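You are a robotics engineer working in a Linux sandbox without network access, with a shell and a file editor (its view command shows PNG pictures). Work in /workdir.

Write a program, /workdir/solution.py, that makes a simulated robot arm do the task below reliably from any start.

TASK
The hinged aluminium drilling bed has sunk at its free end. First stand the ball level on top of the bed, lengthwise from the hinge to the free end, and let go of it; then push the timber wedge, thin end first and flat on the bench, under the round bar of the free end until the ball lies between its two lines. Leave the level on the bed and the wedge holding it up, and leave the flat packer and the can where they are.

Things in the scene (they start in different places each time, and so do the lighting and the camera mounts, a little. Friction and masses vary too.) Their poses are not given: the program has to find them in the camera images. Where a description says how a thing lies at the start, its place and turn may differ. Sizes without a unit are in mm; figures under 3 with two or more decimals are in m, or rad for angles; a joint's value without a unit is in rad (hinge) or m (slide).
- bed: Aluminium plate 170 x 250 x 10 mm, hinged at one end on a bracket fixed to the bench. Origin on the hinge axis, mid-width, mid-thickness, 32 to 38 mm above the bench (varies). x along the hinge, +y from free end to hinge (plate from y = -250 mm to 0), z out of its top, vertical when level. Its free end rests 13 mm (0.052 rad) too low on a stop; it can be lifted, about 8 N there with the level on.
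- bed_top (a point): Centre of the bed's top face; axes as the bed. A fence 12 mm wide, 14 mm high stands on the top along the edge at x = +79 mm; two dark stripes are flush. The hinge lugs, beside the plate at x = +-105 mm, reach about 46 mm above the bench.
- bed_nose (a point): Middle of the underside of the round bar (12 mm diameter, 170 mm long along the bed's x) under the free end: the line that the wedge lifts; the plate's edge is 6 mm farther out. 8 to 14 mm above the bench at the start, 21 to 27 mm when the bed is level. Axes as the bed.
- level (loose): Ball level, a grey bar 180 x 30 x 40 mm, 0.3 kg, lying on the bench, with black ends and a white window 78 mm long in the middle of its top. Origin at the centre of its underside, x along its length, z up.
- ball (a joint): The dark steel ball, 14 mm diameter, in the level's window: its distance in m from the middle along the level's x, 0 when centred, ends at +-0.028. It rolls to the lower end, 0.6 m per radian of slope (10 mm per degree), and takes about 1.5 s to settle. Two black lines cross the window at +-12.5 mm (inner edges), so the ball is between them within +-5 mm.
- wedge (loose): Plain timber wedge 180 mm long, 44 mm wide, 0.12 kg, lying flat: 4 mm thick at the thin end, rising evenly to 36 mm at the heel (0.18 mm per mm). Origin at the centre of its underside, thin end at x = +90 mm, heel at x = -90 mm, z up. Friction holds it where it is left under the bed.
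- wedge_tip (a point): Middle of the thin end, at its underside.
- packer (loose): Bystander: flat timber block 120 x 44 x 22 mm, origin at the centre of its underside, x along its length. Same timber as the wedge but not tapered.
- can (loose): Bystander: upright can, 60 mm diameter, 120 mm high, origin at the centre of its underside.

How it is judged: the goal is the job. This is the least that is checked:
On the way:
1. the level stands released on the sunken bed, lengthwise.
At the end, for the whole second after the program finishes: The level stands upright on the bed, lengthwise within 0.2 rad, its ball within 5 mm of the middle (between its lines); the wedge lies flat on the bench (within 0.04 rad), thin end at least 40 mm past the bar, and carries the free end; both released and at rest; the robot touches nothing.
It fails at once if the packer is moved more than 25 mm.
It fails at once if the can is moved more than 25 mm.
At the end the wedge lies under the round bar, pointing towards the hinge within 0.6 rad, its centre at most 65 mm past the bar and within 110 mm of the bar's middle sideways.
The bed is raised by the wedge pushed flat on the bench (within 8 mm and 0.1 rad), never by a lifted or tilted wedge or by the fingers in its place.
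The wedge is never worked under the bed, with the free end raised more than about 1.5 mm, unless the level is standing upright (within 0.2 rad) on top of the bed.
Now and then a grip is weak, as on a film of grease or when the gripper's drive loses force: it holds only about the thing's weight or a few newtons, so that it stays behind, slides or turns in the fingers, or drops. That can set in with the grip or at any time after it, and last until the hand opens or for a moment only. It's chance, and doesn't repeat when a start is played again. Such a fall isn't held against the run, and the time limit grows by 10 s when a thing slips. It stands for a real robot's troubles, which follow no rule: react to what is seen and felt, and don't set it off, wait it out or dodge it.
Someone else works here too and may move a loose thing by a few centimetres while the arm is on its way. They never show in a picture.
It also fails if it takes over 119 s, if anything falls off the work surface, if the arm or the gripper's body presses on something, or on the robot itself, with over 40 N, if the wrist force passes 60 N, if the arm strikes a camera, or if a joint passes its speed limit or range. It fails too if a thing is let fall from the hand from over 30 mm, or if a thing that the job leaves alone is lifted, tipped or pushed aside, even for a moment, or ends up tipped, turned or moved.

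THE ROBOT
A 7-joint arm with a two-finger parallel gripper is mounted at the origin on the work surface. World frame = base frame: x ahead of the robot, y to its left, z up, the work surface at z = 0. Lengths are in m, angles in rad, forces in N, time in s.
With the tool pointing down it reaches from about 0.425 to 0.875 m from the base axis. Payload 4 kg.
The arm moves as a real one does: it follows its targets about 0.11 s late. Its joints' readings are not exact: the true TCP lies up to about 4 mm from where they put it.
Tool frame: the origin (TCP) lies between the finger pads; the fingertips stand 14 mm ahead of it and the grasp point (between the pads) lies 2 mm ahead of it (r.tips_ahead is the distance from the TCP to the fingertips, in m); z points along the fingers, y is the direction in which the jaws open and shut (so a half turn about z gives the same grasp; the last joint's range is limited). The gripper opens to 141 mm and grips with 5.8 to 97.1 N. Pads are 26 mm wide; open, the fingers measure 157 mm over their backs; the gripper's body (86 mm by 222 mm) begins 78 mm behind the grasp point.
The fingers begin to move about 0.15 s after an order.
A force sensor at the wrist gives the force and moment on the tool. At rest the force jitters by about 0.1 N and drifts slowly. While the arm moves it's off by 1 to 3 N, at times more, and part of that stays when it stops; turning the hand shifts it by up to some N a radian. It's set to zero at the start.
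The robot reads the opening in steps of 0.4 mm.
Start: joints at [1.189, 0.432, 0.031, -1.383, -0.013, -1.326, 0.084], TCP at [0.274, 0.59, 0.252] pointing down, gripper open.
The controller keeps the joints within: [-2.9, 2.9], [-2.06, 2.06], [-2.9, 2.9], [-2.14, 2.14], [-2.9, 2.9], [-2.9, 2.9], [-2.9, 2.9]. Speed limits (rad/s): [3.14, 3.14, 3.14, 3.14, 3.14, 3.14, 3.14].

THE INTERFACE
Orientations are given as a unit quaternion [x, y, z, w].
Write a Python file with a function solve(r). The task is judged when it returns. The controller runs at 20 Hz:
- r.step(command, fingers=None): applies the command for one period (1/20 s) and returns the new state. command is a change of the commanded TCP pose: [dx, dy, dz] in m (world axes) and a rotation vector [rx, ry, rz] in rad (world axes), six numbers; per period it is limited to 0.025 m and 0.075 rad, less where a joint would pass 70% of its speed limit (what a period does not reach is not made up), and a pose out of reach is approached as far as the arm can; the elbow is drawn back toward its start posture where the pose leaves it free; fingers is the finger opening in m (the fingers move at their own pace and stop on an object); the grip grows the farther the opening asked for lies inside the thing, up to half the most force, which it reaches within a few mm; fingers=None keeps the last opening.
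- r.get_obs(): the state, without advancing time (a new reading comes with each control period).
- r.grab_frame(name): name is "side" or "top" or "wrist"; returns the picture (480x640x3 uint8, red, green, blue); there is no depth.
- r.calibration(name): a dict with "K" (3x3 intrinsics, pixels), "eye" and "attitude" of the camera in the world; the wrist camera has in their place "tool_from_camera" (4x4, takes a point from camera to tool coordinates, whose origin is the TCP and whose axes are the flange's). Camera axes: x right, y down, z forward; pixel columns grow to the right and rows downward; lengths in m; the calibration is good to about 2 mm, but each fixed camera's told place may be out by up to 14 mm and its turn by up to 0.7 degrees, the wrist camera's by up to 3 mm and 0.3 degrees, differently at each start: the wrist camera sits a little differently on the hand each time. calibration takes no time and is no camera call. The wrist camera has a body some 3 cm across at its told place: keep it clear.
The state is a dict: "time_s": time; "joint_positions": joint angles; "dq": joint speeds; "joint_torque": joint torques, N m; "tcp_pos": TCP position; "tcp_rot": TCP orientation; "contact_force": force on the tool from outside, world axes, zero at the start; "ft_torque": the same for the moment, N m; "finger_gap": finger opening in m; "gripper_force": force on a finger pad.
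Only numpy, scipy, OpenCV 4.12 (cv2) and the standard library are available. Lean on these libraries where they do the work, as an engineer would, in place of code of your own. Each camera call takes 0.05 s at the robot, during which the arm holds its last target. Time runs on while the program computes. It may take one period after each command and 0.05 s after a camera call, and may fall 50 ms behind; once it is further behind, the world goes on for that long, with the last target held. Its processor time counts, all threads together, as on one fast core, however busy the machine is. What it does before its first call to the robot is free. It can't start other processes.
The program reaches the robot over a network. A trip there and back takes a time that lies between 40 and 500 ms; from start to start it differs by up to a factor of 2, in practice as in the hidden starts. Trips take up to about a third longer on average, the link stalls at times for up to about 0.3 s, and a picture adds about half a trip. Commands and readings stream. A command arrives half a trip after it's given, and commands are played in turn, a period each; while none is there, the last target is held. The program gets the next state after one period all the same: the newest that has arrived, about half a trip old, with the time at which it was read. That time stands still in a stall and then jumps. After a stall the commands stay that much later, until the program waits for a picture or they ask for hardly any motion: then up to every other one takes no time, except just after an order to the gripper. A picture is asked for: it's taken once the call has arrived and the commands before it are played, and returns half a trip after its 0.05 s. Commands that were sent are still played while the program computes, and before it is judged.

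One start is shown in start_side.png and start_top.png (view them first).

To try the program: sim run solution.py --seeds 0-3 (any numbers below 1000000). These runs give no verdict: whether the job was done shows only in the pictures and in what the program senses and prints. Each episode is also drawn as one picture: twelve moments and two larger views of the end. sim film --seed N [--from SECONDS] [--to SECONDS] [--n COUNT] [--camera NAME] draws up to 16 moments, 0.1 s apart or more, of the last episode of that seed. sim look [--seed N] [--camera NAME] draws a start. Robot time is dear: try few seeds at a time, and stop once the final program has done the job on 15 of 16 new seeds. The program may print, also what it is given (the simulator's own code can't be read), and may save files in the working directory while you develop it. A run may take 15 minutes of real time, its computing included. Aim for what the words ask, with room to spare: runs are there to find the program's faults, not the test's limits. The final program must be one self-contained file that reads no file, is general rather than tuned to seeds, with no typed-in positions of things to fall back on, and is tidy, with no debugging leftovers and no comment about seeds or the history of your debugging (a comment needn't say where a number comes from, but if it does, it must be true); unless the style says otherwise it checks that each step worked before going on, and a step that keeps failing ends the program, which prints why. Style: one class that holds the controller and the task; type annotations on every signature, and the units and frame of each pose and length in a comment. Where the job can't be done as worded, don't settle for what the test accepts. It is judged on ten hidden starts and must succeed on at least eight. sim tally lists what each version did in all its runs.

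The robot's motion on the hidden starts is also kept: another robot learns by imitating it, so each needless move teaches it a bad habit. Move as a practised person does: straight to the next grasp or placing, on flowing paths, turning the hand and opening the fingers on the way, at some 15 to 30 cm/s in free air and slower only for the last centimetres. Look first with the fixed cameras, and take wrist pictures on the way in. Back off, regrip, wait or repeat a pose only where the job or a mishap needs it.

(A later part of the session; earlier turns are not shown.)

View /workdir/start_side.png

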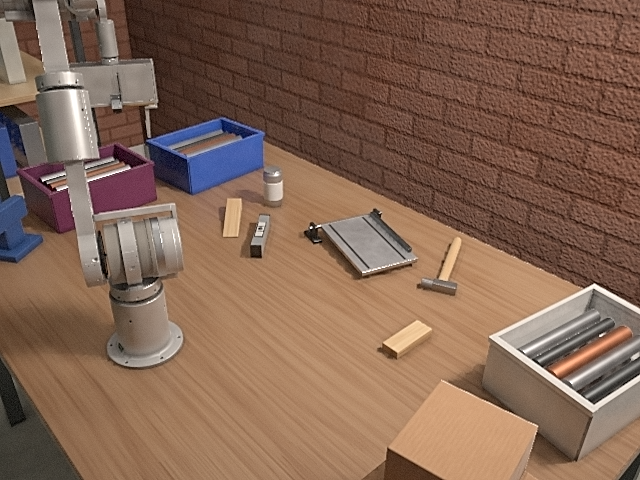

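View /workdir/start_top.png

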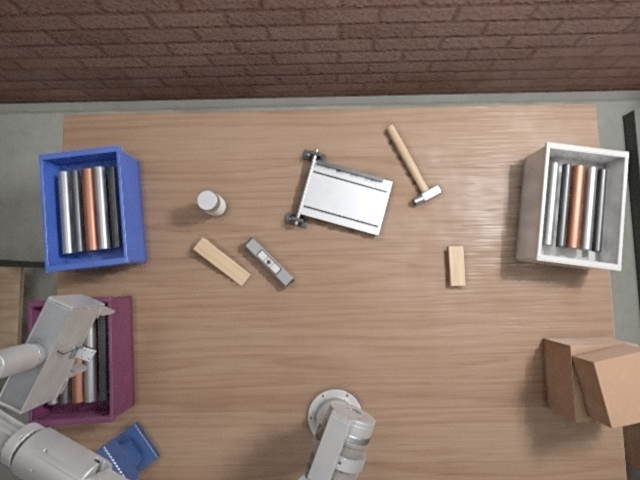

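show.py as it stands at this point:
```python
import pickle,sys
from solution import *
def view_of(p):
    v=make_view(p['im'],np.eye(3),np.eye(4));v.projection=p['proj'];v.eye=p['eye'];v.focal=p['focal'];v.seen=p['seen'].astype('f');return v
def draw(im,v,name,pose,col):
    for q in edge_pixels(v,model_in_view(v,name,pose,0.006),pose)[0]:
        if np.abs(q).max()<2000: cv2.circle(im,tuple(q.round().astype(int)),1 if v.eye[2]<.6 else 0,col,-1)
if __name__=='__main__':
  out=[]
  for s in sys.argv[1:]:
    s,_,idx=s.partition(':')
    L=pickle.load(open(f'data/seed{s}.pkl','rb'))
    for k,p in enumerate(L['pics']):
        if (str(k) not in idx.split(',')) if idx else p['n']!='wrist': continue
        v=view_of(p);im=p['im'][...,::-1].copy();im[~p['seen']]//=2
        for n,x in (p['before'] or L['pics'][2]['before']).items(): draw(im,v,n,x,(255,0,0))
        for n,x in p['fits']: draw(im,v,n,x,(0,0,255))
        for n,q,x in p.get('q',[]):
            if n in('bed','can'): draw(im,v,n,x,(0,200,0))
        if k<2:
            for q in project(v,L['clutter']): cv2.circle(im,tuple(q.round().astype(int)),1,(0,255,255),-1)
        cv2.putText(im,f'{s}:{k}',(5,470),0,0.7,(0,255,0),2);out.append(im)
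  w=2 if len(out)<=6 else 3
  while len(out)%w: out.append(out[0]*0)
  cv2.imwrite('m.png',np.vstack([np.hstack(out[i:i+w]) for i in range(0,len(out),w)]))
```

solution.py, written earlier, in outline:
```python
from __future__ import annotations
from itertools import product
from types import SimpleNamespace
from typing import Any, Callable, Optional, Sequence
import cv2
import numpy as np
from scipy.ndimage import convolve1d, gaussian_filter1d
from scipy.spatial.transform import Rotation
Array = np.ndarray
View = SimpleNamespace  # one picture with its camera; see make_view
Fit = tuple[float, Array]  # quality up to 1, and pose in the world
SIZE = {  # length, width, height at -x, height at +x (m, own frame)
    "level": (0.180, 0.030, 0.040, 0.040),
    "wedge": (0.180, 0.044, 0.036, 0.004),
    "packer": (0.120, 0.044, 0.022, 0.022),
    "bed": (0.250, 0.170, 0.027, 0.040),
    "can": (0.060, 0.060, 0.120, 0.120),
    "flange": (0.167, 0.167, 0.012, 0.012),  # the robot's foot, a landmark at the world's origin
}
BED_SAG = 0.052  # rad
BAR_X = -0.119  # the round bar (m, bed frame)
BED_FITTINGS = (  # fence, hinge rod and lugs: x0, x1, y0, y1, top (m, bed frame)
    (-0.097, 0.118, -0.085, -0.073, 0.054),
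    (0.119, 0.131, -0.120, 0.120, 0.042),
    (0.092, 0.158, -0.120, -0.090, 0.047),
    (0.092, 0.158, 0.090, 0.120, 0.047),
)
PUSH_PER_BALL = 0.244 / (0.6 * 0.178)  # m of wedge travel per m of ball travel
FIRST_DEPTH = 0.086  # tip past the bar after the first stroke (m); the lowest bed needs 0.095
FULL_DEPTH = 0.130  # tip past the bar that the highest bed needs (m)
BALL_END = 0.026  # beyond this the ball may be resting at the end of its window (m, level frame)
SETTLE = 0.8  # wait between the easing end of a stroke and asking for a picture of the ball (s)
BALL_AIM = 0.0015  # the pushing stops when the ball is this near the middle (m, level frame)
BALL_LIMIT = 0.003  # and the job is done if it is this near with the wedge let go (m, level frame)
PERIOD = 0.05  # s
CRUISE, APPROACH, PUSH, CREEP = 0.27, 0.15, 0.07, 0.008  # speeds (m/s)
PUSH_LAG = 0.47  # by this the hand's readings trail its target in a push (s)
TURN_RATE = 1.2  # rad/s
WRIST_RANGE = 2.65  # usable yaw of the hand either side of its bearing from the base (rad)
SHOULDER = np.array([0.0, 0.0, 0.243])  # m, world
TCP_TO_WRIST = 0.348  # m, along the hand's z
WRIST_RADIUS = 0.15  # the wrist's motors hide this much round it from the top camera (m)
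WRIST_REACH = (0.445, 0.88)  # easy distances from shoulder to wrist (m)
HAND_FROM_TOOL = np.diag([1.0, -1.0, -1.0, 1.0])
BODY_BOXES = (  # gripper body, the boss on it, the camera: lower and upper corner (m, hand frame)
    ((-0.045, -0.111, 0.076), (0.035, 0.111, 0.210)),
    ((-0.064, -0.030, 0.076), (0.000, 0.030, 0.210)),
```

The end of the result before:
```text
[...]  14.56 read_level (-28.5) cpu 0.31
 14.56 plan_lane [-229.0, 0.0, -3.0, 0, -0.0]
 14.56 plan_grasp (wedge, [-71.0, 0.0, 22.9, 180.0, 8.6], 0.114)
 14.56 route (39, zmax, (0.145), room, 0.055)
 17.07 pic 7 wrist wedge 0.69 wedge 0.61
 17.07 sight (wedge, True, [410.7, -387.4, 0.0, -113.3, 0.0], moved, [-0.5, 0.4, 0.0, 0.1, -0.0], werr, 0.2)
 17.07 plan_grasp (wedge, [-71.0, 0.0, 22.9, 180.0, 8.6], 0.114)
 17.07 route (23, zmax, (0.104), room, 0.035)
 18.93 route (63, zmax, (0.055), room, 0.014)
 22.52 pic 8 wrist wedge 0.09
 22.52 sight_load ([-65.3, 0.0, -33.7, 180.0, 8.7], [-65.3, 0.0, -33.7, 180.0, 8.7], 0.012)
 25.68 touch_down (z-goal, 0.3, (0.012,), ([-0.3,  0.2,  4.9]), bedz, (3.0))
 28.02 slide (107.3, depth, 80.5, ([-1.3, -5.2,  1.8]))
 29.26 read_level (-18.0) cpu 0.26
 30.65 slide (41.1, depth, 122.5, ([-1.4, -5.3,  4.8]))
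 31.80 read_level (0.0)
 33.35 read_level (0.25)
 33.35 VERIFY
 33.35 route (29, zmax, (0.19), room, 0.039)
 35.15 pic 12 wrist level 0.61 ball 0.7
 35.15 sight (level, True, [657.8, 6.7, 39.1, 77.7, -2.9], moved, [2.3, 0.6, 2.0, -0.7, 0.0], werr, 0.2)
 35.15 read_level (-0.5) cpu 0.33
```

```bash
cd /workdir; python3 show.py 42:4,5,8 14:3 33:2,7;  python3 - <<'E'
import pickle,numpy as np
from solution import *
np.set_printoptions(precision=1,suppress=True,linewidth=200)
L=pickle.load(open('data/seed33.pkl','rb'))
for i,l in enumerate(L['steps']):
    if (20.3<l['time_s']<21.5) or 24.7<l['time_s']<25.9:
        print(f"{l['time_s']:.2f}",l['phase'],l['cmd'][:3]*1000,l['tcp_pos']*1000,l['contact_force'],l['ft_torque']*10,round(l['op']*1000),round(l['finger_gap']*1000,1),round(l['gripper_force'],1))
for s in (0,1,2,3,5,14,24,25,28,33,42):
    L=pickle.load(open(f'data/seed{s}.pkl','rb'))
    print(s,{n:round(min(l['gripper_force'] for l in L['steps'] if l['held']==n),1) for n in('level','wedge')})
E
```

View /workdir/m.png

```text
20.35 grasp [ 515.6 -175.3   22.6] [ 511.7 -185.6   21.8] [-1.2 -3.2  0.1] [-3.3  1.9 -0. ] 38 68.9 0.0
20.38 grasp [ 515.6 -175.3   22.6] [ 511.1 -185.9   21.7] [-1.1 -2.8 -0.2] [-3.6  1.7  0.1] 38 66.2 0.0
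20.45 grasp [ 515.6 -175.3   22.6] [ 512.  -183.5   21.6] [-0.5 -1.7 -0.3] [-2.3  1.3 -0.1] 38 58.1 0.0
20.49 grasp [ 515.6 -175.3   22.6] [ 513.2 -181.2   21.6] [-0.8 -1.4 -0.6] [-2.7  1.3 -0.1] 38 52.4 0.0
20.49 grasp [ 515.6 -175.3   22.6] [ 513.2 -181.2   21.6] [-0.8 -1.4 -0.6] [-2.7  1.3 -0.1] 38 52.4 0.0
20.54 grasp [ 515.6 -175.3   22.6] [ 514.9 -178.2   21.6] [-0.4 -0.7 -0.6] [-1.9  0.9 -0. ] 38 45.4 0.0
20.64 grasp [ 515.6 -175.3   22.6] [ 516.4 -173.9   21.8] [ 0.2  1.9 -0.9] [0.4 0.1 0.1] 38 43.9 48.5
20.69 slide [ 516.  -174.4   22.6] [ 516.2 -174.    21.9] [-1.3 -1.5 -1.1] [-3.2  1.7 -0.1] 38 43.9 48.5
20.74 slide [ 516.7 -172.5   22.6] [ 516.  -174.5   21.9] [-0.7 -1.1 -1.3] [-2.  1. -0.] 38 43.9 36.3
20.80 slide [ 517.9 -169.7   22.5] [ 516.2 -175.    22.1] [-0.4 -0.3 -0.7] [-1.9  1.2  0.1] 38 43.9 14.6
20.85 let_go [ 517.5 -171.    22.5] [ 516.3 -175.4   22.3] [-0.3 -0.1 -0.8] [-1.9  1.1  0. ] 38 43.9 13.6
20.90 let_go [ 516.6 -173.7   22.5] [ 516.5 -175.8   22.5] [-0.3 -0.5 -1. ] [-2.   1.1  0.2] 38 43.9 13.5
20.95 let_go [ 516.2 -175.    22.5] [ 516.7 -176.1   22.7] [-0.6 -0.4 -0.9] [-2.1  1.1  0. ] 38 43.9 13.5
21.00 let_go [ 516.2 -175.    22.5] [ 516.7 -176.2   22.7] [-0.5 -0.4 -0.8] [-2.1  1.1  0. ] 70 43.9 13.5
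21.02 let_go [ 516.2 -175.    22.5] [ 516.8 -176.1   22.8] [-0.5 -0.4 -0.8] [-1.9  1.1  0.5] 70 43.9 13.5
21.07 let_go [ 516.2 -175.    22.5] [ 516.9 -175.9   22.8] [-0.8 -1.6 -0.9] [-3.7  1.7 -0. ] 70 43.9 13.5
21.12 let_go [ 516.2 -175.    22.5] [ 517.8 -174.1   22.9] [-1.2 -0.6 -0.5] [-2.3  0.9 -0.1] 70 43.9 13.5
21.19 let_go [ 516.2 -175.    22.5] [ 518.9 -172.1   23.2] [-0.5 -0.  -1.3] [-2.1  1.  -0. ] 70 43.9 13.5
21.24 let_go [ 516.2 -175.    22.5] [ 519.6 -171.4   23.4] [ 0.5  1.9 -0.7] [0.3 0.2 0.1] 70 43.9 13.5
21.28 let_go [ 516.2 -175.    22.5] [ 519.2 -172.8   23.5] [ 0.  -0.5 -0.7] [-2.4  1.2  0. ] 70 43.9 13.5
21.32 let_go [ 516.2 -175.    22.5] [ 518.8 -174.    23.6] [-0.2 -0.3 -0.9] [-2.   0.9 -0. ] 70 43.9 13.5
21.39 let_go [ 516.2 -175.    22.5] [ 518.2 -175.9   23.7] [-0.1 -0.7  0.2] [-1.9  0.8 -0. ] 70 48.9 0.0
21.44  [ 516.2 -175.    22.7] [ 517.8 -177.2   23.8] [ 0.1 -0.7  0.3] [-1.8  0.8 -0.1] 70 55.1 0.0
21.49  [ 516.2 -175.    23.2] [ 517.4 -178.3   23.8] [-0.1 -0.7 -0.3] [-1.8  0.8  0. ] 70 61.6 0.0
24.72 grasp [ 518.2 -171.6   22.9] [ 519.8 -174.2   23.6] [ 0.1 -0.4 -0.3] [-1.8  0.8  0.1] 38 82.4 0.0
24.77 grasp [ 518.2 -171.6   22.9] [ 519.7 -174.4   23.6] [-0.2 -0.7 -0.3] [-1.9  0.9 -0.1] 38 73.9 0.0
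24.82 grasp [ 518.2 -171.6   22.9] [ 519.7 -174.1   23.5] [-0.1 -0.4 -0.2] [-1.7  0.8 -0. ] 38 68.1 0.0
24.87 grasp [ 518.2 -171.6   22.9] [ 519.7 -173.9   23.5] [-0.1 -0.3 -0.4] [-1.8  0.9 -0.1] 38 60.8 0.0
24.91 grasp [ 518.2 -171.6   22.9] [ 519.7 -173.7   23.5] [-0.3 -0.2 -0.3] [-1.8  0.8  0. ] 38 55.1 0.0
24.96 grasp [ 518.2 -171.6   22.9] [ 519.7 -173.6   23.5] [-0.3 -0.5 -0.2] [-1.8  0.9  0.1] 38 48.1 0.0
25.02 grasp [ 518.2 -171.6   22.9] [ 519.6 -173.5   23.4] [-0.3 -0.5 -0.4] [-1.8  1.2 -0.1] 38 43.9 48.6
25.07 slide [ 518.6 -170.7   22.9] [ 519.7 -173.5   23.4] [-0.2 -0.7  0.3] [-1.9  0.9 -0.2] 38 43.9 48.5
25.12 slide [ 519.3 -168.9   22.9] [ 519.7 -173.5   23.4] [-0.4 -0.7  0.4] [-2.  1. -0.] 38 43.9 48.5
25.18 slide [ 520.5 -166.1   22.9] [ 519.6 -173.5   23.4] [-0.4 -0.7  0.8] [-2.   1.1 -0.1] 38 43.9 48.5
25.23 slide [ 521.9 -162.9   22.8] [ 519.6 -173.4   23.4] [-0.3 -0.7  0.8] [-2.2  1.4 -0. ] 38 43.9 15.4
25.27 let_go [ 521.6 -164.2   22.8] [ 519.6 -173.4   23.4] [-0.3 -0.7  0.6] [-2.2  1.2 -0.1] 38 43.9 11.9
25.32 let_go [ 520.7 -168.1   22.8] [ 519.6 -173.3   23.4] [-0.4 -1.1  0.4] [-2.5  1.4  0. ] 38 43.9 11.5
25.38 let_go [ 519.9 -172.1   22.8] [ 519.7 -173.    23.3] [-0.2 -1.2  0.2] [-2.8  1.5  0. ] 38 43.9 11.5
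25.43 let_go [ 519.6 -173.4   22.8] [ 520.  -171.9   23.3] [-0.6 -1.4  0.5] [-2.8  1.7  0.2] 38 43.9 11.5
25.47 let_go [ 519.6 -173.4   22.8] [ 520.7 -170.3   23.3] [-0.4 -1.5  0.2] [-2.7  1.7  0.1] 70 43.9 11.5
25.50 let_go [ 519.6 -173.4   22.8] [ 521.3 -168.6   23.3] [-0.1 -0.7  0.1] [-2.6  1.6  0. ] 70 43.9 11.5
25.57 let_go [ 519.6 -173.4   22.8] [ 522.7 -165.    23.3] [-0.5 -0.4  0. ] [-2.1  1.3  0.1] 70 43.9 11.5
25.62 let_go [ 519.6 -173.4   22.8] [ 523.3 -163.2   23. ] [ 0.4  2.  -0.1] [ 0.4 -0.   0.1] 70 43.9 11.5
25.67 let_go [ 519.6 -173.4   22.8] [ 522.2 -165.    22.5] [-0.4  0.6 -0.3] [-0.1  0.4 -0.1] 70 43.9 11.5
25.71 let_go [ 519.6 -173.4   22.8] [ 520.6 -168.    22.2] [-0.7  0.2  0.4] [-0.2  0.5 -0.1] 70 43.9 11.5
25.76 let_go [ 519.6 -173.4   22.8] [ 519.1 -171.6   22.1] [ 0.1  0.5 -0.5] [-1.2  0.8  0.1] 70 43.9 11.5
25.79 let_go [ 519.6 -173.4   22.8] [ 518.5 -174.    22.1] [-0.8 -2.1 -0.5] [-3.1  1.7  0.1] 70 43.9 11.5
25.87 let_go [ 519.6 -173.4   22.8] [ 518.8 -176.    22.4] [-0.3 -1.1  0.2] [-3.2  1.4 -0.1] 70 47.0 0.0
0 {'level': 48.5, 'wedge': 48.4}
1 {'level': 48.5, 'wedge': 48.5}
2 {'level': 43.2, 'wedge': 48.5}
3 {'level': 48.5, 'wedge': 48.5}
5 {'level': 48.5, 'wedge': 48.5}
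14 {'level': 19.6, 'wedge': 48.5}
24 {'level': 48.5, 'wedge': 47.8}
25 {'level': 48.5, 'wedge': 48.5}
28 {'level': 48.5, 'wedge': 48.5}
33 {'level': 48.5, 'wedge': 14.6}
42 {'level': 48.3, 'wedge': 48.5}
```

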